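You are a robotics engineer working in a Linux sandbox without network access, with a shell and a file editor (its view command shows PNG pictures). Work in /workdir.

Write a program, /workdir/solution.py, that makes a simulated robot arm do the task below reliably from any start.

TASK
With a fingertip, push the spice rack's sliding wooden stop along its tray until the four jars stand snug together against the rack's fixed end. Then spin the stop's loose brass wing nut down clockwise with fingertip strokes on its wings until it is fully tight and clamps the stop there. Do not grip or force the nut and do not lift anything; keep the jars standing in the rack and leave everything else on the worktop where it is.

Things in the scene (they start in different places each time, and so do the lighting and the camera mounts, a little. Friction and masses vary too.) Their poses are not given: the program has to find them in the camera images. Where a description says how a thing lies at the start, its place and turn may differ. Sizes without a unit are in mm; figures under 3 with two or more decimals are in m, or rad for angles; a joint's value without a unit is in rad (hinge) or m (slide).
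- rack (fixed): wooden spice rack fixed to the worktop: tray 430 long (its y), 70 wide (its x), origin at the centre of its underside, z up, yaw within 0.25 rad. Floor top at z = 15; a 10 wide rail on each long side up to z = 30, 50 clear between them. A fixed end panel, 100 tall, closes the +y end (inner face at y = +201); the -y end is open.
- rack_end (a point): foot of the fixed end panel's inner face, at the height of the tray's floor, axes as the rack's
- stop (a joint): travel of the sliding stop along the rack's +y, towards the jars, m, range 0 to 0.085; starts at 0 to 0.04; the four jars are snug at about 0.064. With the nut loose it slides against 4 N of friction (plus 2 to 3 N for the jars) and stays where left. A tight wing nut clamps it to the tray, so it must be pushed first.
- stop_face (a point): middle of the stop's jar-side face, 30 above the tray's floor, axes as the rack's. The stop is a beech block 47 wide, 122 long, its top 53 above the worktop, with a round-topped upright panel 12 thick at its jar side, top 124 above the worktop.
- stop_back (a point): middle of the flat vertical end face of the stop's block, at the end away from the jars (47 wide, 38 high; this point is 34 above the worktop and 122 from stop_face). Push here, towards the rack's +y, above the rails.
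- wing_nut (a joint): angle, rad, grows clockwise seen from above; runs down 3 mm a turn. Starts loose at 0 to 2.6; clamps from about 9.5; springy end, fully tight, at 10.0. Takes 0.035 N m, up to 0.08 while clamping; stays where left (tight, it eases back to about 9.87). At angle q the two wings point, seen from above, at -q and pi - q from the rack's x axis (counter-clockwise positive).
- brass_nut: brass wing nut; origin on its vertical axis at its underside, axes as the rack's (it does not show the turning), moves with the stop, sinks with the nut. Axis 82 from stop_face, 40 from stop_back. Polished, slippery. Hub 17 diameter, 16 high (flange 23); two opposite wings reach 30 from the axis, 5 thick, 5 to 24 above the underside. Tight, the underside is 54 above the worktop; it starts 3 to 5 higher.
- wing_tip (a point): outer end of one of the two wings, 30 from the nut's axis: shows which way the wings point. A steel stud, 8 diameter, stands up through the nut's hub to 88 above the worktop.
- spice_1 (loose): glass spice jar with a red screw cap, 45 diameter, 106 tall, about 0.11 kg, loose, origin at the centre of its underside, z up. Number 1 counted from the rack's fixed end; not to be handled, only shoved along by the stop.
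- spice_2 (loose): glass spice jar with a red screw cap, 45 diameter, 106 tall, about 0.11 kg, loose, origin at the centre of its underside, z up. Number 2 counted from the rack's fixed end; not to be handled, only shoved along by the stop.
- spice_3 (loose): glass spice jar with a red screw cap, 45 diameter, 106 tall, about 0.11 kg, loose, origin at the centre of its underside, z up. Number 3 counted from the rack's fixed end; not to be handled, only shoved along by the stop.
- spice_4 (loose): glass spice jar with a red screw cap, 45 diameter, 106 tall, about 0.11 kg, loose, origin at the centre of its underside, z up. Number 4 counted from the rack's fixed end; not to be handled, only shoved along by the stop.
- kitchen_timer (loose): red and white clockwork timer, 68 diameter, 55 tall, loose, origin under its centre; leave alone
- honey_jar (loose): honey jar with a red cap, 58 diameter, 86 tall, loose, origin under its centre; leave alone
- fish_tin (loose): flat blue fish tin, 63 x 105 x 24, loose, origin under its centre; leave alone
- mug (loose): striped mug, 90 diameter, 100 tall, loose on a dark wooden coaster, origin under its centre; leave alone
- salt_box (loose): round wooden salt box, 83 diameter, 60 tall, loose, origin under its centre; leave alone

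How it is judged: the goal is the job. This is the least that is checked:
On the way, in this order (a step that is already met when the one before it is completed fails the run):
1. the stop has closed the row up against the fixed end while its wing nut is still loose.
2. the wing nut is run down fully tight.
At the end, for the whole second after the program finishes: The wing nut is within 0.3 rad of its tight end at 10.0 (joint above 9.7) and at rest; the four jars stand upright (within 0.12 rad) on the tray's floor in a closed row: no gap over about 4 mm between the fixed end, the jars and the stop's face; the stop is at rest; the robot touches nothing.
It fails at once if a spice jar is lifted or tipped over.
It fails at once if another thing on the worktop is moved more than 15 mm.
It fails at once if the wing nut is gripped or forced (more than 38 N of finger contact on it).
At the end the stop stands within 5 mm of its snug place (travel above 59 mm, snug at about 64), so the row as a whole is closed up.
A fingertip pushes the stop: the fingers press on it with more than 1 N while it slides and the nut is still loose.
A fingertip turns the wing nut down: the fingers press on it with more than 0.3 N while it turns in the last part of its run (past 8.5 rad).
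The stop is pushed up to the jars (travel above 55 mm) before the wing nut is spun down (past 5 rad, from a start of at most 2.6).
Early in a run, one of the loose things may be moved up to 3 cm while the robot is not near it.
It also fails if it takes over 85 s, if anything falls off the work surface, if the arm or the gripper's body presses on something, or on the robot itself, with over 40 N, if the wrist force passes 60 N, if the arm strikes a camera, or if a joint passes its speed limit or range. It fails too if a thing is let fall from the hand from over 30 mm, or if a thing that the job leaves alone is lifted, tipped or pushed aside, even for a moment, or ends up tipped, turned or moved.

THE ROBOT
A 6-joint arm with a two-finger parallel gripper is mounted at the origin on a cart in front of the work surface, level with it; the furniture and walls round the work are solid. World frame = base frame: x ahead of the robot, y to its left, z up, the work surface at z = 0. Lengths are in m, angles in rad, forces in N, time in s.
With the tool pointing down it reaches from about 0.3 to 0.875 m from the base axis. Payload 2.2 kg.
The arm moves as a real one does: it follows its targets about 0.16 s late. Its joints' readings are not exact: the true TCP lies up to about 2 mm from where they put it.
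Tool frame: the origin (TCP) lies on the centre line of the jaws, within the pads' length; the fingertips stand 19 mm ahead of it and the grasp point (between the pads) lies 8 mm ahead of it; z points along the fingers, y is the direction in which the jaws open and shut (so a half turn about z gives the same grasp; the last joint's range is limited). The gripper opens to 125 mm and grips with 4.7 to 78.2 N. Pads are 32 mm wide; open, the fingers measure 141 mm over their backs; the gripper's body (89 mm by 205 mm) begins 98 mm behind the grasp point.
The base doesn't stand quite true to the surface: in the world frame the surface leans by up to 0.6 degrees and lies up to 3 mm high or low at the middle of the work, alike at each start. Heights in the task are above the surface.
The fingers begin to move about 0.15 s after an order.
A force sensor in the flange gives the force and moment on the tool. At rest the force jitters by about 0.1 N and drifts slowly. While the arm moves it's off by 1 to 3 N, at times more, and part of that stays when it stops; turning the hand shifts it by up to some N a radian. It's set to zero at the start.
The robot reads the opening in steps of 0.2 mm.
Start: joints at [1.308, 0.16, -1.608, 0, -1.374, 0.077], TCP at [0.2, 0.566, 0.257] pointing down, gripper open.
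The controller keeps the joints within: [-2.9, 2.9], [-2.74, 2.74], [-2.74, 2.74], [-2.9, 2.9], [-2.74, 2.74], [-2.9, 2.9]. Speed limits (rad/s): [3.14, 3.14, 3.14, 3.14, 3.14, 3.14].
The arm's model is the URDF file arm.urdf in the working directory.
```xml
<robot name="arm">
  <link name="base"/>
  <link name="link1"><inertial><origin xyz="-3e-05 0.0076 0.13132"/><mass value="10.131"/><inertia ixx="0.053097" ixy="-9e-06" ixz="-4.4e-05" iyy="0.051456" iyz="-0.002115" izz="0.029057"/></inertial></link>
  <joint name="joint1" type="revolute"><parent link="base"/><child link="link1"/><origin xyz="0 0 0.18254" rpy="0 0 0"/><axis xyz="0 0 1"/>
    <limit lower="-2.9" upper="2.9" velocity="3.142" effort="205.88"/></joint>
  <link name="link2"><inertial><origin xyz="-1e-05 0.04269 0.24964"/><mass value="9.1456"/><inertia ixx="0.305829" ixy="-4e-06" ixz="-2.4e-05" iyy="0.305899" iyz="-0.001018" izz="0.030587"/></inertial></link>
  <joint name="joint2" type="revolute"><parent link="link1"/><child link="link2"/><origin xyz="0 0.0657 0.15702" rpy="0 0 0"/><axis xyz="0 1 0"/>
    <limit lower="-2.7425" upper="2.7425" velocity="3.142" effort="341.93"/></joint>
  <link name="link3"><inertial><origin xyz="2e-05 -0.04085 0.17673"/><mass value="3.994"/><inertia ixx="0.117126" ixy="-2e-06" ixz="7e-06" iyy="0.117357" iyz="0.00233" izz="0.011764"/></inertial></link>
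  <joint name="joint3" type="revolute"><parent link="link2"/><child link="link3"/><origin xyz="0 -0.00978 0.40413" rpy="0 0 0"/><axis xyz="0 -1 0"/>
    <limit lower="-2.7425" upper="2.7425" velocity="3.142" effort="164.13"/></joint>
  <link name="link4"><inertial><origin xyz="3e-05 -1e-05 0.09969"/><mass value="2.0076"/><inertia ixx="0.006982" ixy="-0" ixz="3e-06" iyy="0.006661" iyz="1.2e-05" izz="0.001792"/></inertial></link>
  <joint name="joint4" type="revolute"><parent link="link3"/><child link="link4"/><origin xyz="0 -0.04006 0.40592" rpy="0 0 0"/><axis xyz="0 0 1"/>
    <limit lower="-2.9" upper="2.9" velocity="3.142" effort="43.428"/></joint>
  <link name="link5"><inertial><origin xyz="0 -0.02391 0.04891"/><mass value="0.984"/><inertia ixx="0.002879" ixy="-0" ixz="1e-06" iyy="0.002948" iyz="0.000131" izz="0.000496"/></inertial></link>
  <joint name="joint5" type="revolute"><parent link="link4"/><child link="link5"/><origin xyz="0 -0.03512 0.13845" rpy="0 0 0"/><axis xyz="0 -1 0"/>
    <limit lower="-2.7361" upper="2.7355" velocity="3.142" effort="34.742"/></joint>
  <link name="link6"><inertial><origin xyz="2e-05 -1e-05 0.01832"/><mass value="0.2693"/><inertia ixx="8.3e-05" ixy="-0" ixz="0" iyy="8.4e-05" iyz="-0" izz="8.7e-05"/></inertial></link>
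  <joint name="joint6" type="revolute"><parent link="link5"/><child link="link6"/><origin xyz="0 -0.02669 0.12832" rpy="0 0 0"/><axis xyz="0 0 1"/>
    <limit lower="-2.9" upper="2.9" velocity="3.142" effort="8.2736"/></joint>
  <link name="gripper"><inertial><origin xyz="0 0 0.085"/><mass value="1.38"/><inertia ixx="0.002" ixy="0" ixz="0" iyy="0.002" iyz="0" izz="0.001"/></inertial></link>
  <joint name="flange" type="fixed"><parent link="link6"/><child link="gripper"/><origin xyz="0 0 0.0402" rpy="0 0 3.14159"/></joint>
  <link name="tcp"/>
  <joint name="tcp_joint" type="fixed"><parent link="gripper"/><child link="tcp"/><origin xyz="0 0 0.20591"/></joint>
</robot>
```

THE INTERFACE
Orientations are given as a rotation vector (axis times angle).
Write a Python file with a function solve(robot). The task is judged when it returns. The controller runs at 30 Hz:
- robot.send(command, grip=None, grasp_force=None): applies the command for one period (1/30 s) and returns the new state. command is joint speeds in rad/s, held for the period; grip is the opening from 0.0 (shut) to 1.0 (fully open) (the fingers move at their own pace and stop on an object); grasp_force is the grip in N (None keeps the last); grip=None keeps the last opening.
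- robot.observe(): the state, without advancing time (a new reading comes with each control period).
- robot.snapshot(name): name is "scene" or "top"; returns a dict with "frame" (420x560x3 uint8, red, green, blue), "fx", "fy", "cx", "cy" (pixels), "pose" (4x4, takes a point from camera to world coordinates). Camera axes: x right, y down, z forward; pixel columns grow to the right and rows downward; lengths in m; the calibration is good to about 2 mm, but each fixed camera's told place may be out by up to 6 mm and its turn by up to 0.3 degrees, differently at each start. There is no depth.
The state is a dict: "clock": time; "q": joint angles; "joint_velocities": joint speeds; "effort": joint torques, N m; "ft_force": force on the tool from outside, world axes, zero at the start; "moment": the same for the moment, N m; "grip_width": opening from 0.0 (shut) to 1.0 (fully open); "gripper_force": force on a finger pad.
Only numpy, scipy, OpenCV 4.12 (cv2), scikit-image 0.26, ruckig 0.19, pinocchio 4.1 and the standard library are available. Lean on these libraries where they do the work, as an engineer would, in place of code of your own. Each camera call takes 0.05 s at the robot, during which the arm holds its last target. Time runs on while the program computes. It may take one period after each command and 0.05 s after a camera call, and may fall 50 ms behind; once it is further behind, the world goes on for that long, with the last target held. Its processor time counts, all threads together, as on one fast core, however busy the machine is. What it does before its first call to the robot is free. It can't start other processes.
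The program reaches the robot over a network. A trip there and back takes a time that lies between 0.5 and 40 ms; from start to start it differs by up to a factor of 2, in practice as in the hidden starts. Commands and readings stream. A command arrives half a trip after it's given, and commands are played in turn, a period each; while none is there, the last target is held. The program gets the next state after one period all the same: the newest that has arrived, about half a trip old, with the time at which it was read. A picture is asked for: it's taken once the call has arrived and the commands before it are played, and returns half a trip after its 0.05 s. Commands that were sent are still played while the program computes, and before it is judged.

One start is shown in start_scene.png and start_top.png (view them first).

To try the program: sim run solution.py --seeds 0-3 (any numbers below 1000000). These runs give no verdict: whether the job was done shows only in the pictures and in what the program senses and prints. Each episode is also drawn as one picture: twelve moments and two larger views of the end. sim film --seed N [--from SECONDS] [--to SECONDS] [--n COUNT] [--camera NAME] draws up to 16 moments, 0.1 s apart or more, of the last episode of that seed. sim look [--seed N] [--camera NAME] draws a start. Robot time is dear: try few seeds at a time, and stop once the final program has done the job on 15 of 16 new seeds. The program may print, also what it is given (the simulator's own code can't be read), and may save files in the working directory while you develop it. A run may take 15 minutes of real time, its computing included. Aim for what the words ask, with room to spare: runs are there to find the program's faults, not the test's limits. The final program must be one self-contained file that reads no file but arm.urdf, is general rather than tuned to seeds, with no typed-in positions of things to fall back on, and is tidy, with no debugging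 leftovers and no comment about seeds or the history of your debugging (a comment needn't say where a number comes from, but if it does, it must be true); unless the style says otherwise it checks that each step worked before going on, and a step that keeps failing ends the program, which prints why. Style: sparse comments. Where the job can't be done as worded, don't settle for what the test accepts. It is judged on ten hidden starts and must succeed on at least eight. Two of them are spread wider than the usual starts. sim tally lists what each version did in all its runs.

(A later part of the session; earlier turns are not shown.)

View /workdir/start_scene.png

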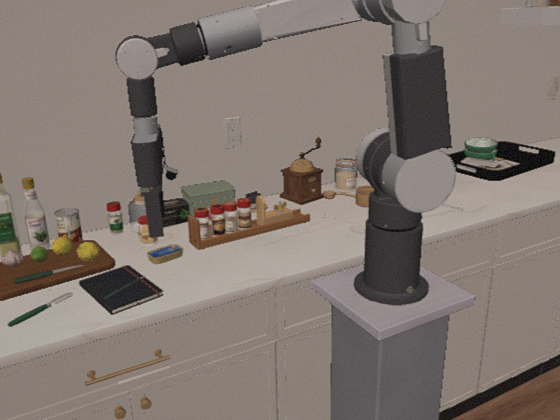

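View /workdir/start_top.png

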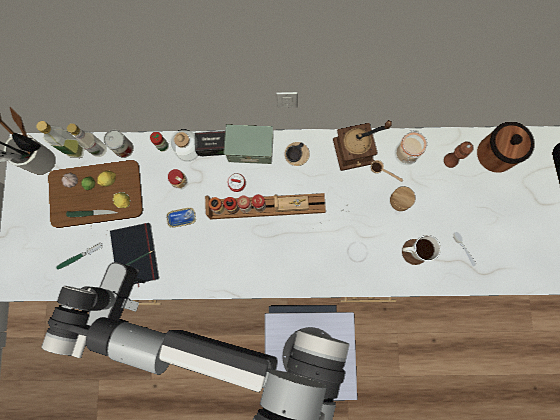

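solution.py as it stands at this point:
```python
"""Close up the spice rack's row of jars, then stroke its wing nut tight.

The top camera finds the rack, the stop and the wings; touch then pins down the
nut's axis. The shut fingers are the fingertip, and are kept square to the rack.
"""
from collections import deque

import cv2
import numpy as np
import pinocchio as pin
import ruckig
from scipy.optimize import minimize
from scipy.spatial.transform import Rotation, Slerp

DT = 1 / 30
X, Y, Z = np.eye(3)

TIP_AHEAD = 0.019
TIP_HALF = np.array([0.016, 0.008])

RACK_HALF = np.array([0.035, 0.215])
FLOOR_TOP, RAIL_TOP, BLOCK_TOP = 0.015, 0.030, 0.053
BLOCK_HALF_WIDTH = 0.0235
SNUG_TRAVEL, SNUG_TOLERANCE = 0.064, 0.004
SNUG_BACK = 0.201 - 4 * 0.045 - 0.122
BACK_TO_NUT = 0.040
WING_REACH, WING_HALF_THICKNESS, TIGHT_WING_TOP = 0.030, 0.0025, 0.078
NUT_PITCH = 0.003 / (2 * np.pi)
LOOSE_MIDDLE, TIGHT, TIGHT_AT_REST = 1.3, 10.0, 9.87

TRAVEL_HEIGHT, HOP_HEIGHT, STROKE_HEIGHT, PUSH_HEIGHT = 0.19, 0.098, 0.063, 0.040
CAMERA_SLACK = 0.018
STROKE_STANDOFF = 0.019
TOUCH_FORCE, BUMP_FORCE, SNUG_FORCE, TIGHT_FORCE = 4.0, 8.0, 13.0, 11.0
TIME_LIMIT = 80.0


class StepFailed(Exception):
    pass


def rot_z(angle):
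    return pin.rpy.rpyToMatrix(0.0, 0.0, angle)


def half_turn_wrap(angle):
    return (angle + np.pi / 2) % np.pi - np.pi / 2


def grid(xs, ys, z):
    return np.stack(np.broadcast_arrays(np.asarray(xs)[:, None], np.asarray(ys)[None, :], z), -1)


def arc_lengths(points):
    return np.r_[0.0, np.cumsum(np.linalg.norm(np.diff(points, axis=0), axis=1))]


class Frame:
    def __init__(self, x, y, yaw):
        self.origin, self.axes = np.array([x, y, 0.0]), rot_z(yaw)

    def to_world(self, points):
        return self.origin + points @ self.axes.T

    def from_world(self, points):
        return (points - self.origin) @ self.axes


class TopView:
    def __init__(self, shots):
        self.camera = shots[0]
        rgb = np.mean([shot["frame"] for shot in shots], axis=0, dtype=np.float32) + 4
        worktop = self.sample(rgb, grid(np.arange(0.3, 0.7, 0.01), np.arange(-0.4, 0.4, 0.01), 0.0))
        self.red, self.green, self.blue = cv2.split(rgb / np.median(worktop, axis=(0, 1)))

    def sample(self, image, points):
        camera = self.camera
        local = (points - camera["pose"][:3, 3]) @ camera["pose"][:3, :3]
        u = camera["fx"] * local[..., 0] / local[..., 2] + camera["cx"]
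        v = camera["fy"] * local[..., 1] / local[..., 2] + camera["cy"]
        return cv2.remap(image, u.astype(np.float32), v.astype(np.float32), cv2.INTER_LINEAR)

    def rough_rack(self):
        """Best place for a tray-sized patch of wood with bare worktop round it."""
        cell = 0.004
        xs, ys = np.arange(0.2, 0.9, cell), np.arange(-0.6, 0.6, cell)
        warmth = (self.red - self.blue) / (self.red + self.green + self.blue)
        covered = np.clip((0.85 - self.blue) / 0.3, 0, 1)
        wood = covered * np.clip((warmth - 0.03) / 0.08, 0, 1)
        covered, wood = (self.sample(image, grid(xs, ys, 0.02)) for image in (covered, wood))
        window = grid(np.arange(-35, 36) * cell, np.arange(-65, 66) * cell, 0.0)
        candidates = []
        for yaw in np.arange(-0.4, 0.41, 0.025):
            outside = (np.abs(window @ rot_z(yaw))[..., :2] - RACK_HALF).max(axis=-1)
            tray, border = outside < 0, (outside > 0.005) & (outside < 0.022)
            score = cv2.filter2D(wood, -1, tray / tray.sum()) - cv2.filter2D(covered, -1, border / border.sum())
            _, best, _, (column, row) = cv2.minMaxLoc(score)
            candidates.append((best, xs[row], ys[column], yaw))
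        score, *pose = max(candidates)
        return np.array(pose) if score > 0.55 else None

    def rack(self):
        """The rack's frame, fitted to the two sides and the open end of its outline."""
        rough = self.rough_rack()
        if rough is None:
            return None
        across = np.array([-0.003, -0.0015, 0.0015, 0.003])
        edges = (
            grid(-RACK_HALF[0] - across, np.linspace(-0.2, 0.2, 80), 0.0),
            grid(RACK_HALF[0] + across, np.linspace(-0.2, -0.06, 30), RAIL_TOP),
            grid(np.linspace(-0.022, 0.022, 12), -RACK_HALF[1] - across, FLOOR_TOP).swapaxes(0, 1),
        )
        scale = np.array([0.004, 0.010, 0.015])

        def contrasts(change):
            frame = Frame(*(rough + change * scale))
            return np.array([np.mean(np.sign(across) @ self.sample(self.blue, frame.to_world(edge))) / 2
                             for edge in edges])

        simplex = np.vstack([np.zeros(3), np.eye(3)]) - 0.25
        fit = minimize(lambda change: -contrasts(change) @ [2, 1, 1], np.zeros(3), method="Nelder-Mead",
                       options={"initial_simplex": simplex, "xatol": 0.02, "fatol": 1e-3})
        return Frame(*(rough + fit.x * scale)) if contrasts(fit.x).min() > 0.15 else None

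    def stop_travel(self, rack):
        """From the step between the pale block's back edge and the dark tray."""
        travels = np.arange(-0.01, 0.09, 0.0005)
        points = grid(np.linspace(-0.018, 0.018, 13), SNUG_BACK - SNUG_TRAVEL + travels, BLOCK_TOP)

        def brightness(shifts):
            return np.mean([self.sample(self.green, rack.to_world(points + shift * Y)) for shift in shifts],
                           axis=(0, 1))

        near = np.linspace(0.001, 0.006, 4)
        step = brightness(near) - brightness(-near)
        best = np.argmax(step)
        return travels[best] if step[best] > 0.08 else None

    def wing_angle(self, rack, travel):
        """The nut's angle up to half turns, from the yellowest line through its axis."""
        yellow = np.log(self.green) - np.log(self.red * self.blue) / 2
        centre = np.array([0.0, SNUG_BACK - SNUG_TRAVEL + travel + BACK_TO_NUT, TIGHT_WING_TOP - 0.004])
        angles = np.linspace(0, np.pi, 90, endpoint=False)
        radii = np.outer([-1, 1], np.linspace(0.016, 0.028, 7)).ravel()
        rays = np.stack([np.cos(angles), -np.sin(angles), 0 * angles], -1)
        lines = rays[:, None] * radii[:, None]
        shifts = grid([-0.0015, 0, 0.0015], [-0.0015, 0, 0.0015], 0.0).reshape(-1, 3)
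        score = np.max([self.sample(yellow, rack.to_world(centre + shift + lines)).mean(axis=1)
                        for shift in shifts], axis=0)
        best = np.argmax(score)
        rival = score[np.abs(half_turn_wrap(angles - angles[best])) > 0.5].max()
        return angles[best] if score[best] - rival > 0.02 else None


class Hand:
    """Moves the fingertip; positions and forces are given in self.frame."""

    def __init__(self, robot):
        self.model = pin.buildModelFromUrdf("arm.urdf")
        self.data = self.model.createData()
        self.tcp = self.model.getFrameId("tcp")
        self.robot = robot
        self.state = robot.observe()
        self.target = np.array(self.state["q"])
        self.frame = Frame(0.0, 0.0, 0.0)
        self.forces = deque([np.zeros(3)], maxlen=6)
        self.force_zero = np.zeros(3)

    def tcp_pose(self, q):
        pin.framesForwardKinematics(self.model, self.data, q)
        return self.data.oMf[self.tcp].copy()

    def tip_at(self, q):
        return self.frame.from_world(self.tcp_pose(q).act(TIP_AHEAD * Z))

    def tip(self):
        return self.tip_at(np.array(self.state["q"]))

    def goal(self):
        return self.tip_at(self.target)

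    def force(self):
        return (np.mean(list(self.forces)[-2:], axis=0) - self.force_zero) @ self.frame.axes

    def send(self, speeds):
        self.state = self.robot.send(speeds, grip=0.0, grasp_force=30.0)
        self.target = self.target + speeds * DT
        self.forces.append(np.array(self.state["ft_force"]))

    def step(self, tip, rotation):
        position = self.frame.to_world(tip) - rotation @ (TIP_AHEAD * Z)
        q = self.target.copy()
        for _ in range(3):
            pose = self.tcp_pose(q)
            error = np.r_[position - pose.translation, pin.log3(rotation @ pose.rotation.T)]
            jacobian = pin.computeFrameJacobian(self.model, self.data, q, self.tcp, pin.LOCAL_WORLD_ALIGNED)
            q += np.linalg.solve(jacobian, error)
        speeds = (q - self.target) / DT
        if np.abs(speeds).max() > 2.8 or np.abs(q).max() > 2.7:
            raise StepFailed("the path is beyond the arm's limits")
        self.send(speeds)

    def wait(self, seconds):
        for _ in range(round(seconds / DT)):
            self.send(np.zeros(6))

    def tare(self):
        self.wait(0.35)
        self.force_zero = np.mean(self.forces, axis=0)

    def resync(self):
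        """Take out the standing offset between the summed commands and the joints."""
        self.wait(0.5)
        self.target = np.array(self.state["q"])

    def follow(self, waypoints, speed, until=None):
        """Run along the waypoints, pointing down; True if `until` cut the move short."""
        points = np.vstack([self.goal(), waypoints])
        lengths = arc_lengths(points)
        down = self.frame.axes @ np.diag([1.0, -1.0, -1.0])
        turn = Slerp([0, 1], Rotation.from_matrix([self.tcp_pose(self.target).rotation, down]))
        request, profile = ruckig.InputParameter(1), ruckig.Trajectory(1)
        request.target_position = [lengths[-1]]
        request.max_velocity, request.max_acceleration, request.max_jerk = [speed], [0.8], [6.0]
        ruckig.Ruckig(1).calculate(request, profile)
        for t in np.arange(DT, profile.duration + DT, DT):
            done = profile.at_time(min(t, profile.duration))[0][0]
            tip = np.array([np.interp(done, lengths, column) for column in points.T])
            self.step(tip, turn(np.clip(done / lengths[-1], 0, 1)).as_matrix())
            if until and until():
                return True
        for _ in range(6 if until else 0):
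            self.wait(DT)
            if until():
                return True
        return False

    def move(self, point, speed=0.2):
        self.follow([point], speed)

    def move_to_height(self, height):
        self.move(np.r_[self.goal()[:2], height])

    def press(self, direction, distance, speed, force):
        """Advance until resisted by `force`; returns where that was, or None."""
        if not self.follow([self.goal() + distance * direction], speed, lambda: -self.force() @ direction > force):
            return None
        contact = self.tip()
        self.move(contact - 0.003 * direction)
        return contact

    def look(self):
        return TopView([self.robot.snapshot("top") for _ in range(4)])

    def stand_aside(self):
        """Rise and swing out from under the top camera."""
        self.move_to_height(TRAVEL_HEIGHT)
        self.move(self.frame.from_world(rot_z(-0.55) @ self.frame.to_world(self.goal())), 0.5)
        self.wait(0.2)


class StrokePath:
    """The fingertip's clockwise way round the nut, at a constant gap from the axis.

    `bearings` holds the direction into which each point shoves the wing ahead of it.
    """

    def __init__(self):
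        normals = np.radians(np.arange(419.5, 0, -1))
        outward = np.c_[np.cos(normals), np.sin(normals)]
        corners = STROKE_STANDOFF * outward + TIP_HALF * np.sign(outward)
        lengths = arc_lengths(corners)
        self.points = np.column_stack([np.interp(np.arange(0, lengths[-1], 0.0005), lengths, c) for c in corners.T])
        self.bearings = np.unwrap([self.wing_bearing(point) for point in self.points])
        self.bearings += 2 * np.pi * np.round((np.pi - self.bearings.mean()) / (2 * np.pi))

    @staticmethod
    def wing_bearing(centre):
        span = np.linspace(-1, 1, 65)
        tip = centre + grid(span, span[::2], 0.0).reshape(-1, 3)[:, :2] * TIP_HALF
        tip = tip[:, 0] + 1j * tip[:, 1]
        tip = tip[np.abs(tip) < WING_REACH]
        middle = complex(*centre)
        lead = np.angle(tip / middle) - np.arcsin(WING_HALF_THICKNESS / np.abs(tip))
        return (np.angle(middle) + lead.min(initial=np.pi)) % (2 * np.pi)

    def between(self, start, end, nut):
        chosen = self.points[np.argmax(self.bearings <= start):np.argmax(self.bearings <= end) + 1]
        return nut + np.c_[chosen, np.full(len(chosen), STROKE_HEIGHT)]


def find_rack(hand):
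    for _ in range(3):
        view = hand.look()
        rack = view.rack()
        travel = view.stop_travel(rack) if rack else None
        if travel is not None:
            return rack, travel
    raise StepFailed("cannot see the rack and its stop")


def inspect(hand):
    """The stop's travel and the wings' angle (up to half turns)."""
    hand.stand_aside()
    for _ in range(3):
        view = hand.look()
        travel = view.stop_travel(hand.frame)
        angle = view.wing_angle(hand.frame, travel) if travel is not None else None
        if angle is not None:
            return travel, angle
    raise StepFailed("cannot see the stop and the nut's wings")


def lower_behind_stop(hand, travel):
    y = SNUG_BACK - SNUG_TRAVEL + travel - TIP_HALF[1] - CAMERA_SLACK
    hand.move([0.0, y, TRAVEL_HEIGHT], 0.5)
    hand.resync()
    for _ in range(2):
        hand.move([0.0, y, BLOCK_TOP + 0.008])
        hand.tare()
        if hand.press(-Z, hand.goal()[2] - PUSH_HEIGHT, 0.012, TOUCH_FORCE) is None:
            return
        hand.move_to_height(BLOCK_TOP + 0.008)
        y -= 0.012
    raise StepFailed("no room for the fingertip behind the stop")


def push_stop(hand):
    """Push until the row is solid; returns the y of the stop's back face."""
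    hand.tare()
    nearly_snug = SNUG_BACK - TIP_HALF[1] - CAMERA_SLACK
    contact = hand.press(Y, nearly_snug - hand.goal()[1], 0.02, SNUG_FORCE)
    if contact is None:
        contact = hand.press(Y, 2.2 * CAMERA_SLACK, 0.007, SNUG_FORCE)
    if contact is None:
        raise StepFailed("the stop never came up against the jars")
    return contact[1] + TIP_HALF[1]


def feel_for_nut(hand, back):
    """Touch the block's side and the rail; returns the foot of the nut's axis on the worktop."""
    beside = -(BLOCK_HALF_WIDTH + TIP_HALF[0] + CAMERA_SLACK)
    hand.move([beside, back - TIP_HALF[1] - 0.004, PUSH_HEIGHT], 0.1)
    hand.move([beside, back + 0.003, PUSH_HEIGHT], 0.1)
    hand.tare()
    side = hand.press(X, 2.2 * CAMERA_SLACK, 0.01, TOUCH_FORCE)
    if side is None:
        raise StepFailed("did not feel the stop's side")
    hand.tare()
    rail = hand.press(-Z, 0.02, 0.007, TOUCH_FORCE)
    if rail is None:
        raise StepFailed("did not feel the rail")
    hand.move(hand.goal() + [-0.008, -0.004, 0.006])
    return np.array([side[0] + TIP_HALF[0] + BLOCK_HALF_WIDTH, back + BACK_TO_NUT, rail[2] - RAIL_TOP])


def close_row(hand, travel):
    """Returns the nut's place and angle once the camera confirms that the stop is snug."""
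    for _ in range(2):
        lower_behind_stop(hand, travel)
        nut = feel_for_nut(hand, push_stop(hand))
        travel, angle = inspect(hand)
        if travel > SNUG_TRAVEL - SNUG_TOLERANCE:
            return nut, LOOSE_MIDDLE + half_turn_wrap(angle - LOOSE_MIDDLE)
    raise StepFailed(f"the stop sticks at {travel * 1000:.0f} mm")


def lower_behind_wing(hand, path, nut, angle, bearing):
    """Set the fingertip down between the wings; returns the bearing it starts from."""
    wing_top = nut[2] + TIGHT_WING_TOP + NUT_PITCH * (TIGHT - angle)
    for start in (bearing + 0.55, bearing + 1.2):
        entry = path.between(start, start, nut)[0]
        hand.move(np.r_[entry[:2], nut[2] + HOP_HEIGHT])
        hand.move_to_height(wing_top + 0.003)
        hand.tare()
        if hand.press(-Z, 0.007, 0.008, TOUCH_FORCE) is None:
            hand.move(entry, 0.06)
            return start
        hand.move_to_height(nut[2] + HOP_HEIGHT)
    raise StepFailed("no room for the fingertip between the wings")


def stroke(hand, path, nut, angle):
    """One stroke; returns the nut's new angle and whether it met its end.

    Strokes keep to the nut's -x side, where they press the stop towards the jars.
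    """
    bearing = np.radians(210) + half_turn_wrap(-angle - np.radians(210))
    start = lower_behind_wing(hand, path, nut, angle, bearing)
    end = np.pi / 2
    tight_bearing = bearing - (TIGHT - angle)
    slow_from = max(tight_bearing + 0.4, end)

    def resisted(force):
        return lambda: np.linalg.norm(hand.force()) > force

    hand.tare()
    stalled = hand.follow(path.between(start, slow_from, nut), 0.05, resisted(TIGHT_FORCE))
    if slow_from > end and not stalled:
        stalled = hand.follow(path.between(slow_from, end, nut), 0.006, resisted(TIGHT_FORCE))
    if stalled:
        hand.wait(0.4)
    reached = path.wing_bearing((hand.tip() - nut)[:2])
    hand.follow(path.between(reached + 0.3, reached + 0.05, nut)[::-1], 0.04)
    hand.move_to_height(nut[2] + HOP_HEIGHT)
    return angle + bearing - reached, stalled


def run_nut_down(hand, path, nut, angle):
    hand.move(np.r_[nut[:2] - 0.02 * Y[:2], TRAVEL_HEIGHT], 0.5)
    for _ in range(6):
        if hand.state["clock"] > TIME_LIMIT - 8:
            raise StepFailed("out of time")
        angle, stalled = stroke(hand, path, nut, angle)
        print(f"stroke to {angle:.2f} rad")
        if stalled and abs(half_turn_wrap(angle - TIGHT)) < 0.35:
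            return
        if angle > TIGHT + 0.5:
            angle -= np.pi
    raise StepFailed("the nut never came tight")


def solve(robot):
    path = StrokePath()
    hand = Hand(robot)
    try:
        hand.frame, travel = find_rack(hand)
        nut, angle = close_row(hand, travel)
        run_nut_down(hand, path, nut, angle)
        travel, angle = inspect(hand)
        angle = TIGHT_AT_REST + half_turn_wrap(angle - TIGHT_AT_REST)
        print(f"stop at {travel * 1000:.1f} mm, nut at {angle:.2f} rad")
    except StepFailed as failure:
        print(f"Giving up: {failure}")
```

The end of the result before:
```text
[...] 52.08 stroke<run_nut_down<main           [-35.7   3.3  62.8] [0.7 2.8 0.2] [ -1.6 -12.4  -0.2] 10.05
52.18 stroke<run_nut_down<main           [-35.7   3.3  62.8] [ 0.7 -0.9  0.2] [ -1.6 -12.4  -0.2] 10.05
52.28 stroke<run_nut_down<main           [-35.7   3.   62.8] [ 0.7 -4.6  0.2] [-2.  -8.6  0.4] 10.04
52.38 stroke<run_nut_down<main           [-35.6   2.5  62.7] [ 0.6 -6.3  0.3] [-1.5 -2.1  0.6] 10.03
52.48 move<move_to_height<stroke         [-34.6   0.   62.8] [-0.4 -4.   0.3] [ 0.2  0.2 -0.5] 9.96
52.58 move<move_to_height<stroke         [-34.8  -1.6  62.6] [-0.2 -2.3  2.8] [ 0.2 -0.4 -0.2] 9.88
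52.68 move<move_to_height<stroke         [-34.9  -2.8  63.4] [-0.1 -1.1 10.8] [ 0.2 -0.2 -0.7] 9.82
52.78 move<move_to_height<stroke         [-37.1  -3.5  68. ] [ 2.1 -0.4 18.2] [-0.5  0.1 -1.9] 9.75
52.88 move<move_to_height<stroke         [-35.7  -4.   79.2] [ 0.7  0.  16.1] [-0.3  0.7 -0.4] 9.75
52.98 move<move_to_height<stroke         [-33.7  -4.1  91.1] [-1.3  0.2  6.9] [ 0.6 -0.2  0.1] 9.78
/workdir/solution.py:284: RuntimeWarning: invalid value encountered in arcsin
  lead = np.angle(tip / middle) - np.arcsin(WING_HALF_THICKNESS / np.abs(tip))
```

```bash
cd /workdir; python - <<'E'
s=open('solution.py').read()
def rep(a,b):
    global s
    assert s.count(a)==1,a
    s=s.replace(a,b)
rep("TOUCH_FORCE, BUMP_FORCE, SNUG_FORCE, TIGHT_FORCE = 4.0, 8.0, 13.0, 11.0\nTIME_LIMIT = 80.0","TOUCH_FORCE, SNUG_FORCE, TIGHT_FORCE = 4.0, 13.0, 11.0\nLAST_STROKE_START = 72.0")
rep("CAMERA_SLACK = 0.018","CAMERA_SLACK = 0.020")
rep("LOOSE_MIDDLE, TIGHT, TIGHT_AT_REST = 1.3, 10.0, 9.87","TIGHT, TIGHT_AT_REST, TIGHT_TOLERANCE = 10.0, 9.87, 0.3\nLOOSE_MIDDLE = 1.45  # errs high, so that the nut's end comes no sooner than expected")
rep("""        self.move(self.frame.from_world(rot_z(-0.55) @ self.frame.to_world(self.goal())), 0.5)
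""","""        x, y, _ = self.frame.to_world(self.goal())
        self.move(self.frame.from_world(rot_z(np.arctan2(y, x) - 0.6) @ [0.46, 0.0, TRAVEL_HEIGHT]), 0.5)
""")
rep("slow_from = max(tight_bearing + 0.4, end)","slow_from = np.clip(tight_bearing + 0.4, end, start)")
rep("""        best = np.argmax(score)
        rival = score[np.abs(half_turn_wrap(angles - angles[best])) > 0.5].max()
        return angles[best] if score[best] - rival > 0.02 else None
""","""        offsets = half_turn_wrap(angles - angles[np.argmax(score)])
        peak = np.maximum(score - score[np.abs(offsets) > 0.5].max(), 0)
        return angles[np.argmax(score)] + np.average(offsets, weights=peak) if peak.max() > 0.02 else None
""")
s=s[:s.index("def run_nut_down")]+'''def stroke_until_tight(hand, path, nut, angle):
    hand.move(np.r_[nut[:2] - 0.02 * Y[:2], TRAVEL_HEIGHT], 0.5)
    jams = 0
    while hand.state["clock"] < LAST_STROKE_START:
        angle, stalled = stroke(hand, path, nut, angle)
        if stalled and abs(half_turn_wrap(angle - TIGHT)) < TIGHT_TOLERANCE:
            return
        jams += stalled
        if jams > 1:
            raise StepFailed(f"the nut jams at {angle:.2f} rad")
        if angle > TIGHT + 0.5:
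            angle -= np.pi
    raise StepFailed("no time left to run the nut down")


def tighten_nut(hand, path, nut, angle):
    """Returns the stop's travel and the nut's angle once the camera confirms both."""
    for _ in range(2):
        stroke_until_tight(hand, path, nut, angle)
        travel, angle = inspect(hand)
        angle = TIGHT_AT_REST + half_turn_wrap(angle - TIGHT_AT_REST)
        if travel < SNUG_TRAVEL - SNUG_TOLERANCE:
            raise StepFailed(f"the stop slid back to {travel * 1000:.0f} mm")
        if abs(angle - TIGHT) < TIGHT_TOLERANCE:
            return travel, angle
    raise StepFailed(f"the nut felt tight but its wings show {angle:.2f} rad")


def solve(robot):
    path = StrokePath()
    hand = Hand(robot)
    try:
        hand.frame, travel = find_rack(hand)
        nut, angle = close_row(hand, travel)
        travel, angle = tighten_nut(hand, path, nut, angle)
        print(f"Done: stop at {travel * 1000:.1f} mm, nut at {angle:.2f} rad")
    except StepFailed as failure:
        print(f"Giving up: {failure}")
        if hand.goal()[2] < TRAVEL_HEIGHT - 0.01:
            hand.move_to_height(TRAVEL_HEIGHT)
'''
open('solution.py','w').write(s)
E
cat solution.py dev/tail.py > dev/logged.py; time sim run dev/logged.py --seeds 2-5
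```

```text
seed 2: ran (52.93 s, 0.12 s of it while the program computed)
  peaks (forces smoothed over 0.04 s; joint_speed as a share of its limit): {'wrist_N': 14.14, 'joint_speed': 0.46}
  printed:
      0.0 find_rack (array([ 0.4546, -0.0696,  0.    ]), np.float64(0.018000000000000023))
      13.9 push_stop -0.09892107773417044
      20.4 feel_for_nut [-0.0058 -0.0589 -0.0009]
      23.0 inspect (np.float64(0.07100000000000008), np.float64(1.370256057626457))
      32.4 stroke (np.float64(4.697961065795953), False)
      39.8 stroke (np.float64(7.839898978478697), False)
      49.1 stroke (np.float64(10.051865860765881), True)
      51.4 inspect (np.float64(0.07100000000000008), np.float64(0.600871163641397))
    Done: stop at 71.0 mm, nut at 10.03 rad
    /workdir/data/r0.06520.pkl
seed 3: ran (54.97 s, 0.12 s of it while the program computed)
  peaks (forces smoothed over 0.04 s; joint_speed as a share of its limit): {'wrist_N': 14.91, 'joint_speed': 0.42}
  printed:
      0.0 find_rack (array([ 0.4841, -0.0865,  0.    ]), np.float64(0.004000000000000012))
      15.9 push_stop -0.09074326111782391
      23.0 feel_for_nut [-0.0006 -0.0507 -0.0006]
      25.7 inspect (np.float64(0.06950000000000008), np.float64(2.5197368669557028))
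      34.3 stroke (np.float64(4.6966760416685), False)
      41.8 stroke (np.float64(7.8418639760396935), False)
      51.1 stroke (np.float64(10.05621984049091), True)
      53.5 inspect (np.float64(0.06950000000000008), np.float64(0.5946693285786183))
    Done: stop at 69.5 mm, nut at 10.02 rad
    /workdir/data/r0.06477.pkl
seed 4: ran (52.32 s, 0.13 s of it while the program computed)
  peaks (forces smoothed over 0.04 s; joint_speed as a share of its limit): {'wrist_N': 14.76, 'joint_speed': 0.42}
  printed:
      0.0 find_rack (array([0.4905, 0.0005, 0.    ]), np.float64(0.030500000000000034))
      12.7 push_stop -0.10217575345577207
      20.4 feel_for_nut [ 0.0066 -0.0622 -0.0006]
      23.1 inspect (np.float64(0.06700000000000007), np.float64(2.436331479765932))
      31.7 stroke (np.float64(4.699789493105344), False)
      39.2 stroke (np.float64(7.852025663904364), False)
      48.4 stroke (np.float64(10.042423589137716), True)
      50.8 inspect (np.float64(0.06700000000000007), np.float64(0.579833389552568))
    Done: stop at 67.0 mm, nut at 10.00 rad
    /workdir/data/r0.07191.pkl
seed 5: ran (59.48 s, 0.14 s of it while the program computed)
  peaks (forces smoothed over 0.04 s; joint_speed as a share of its limit): {'wrist_N': 14.39, 'joint_speed': 0.39}
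  printed:
      0.0 find_rack (array([0.5283, 0.0114, 0.    ]), np.float64(0.02450000000000003))
      14.0 push_stop -0.0953273410409387
      21.1 feel_for_nut [-0.0002 -0.0553 -0.0004]
      23.8 inspect (np.float64(0.07050000000000008), np.float64(0.7043150208072879))
      31.4 stroke (np.float64(1.5740012957802128), False)
      38.8 stroke (np.float64(4.717310279368639), False)
      46.2 stroke (np.float64(7.858680679061591), False)
      55.6 stroke (np.float64(10.046816016105929), True)
      58.0 inspect (np.float64(0.07050000000000008), np.float64(0.5749551667184939))
    Done: stop at 70.5 mm, nut at 10.00 rad
    /workdir/data/r0.07148.pkl
seed 2 drawn, picture: /workdir/pics/film_20_2.png
seed 3 drawn, picture: /workdir/pics/film_20_3.png
seed 4 drawn, picture: /workdir/pics/film_20_4.png
seed 5 drawn, picture: /workdir/pics/film_20_5.png
4 run

real	2m12.621s
user	0m0.039s
sys	0m0.007s
```

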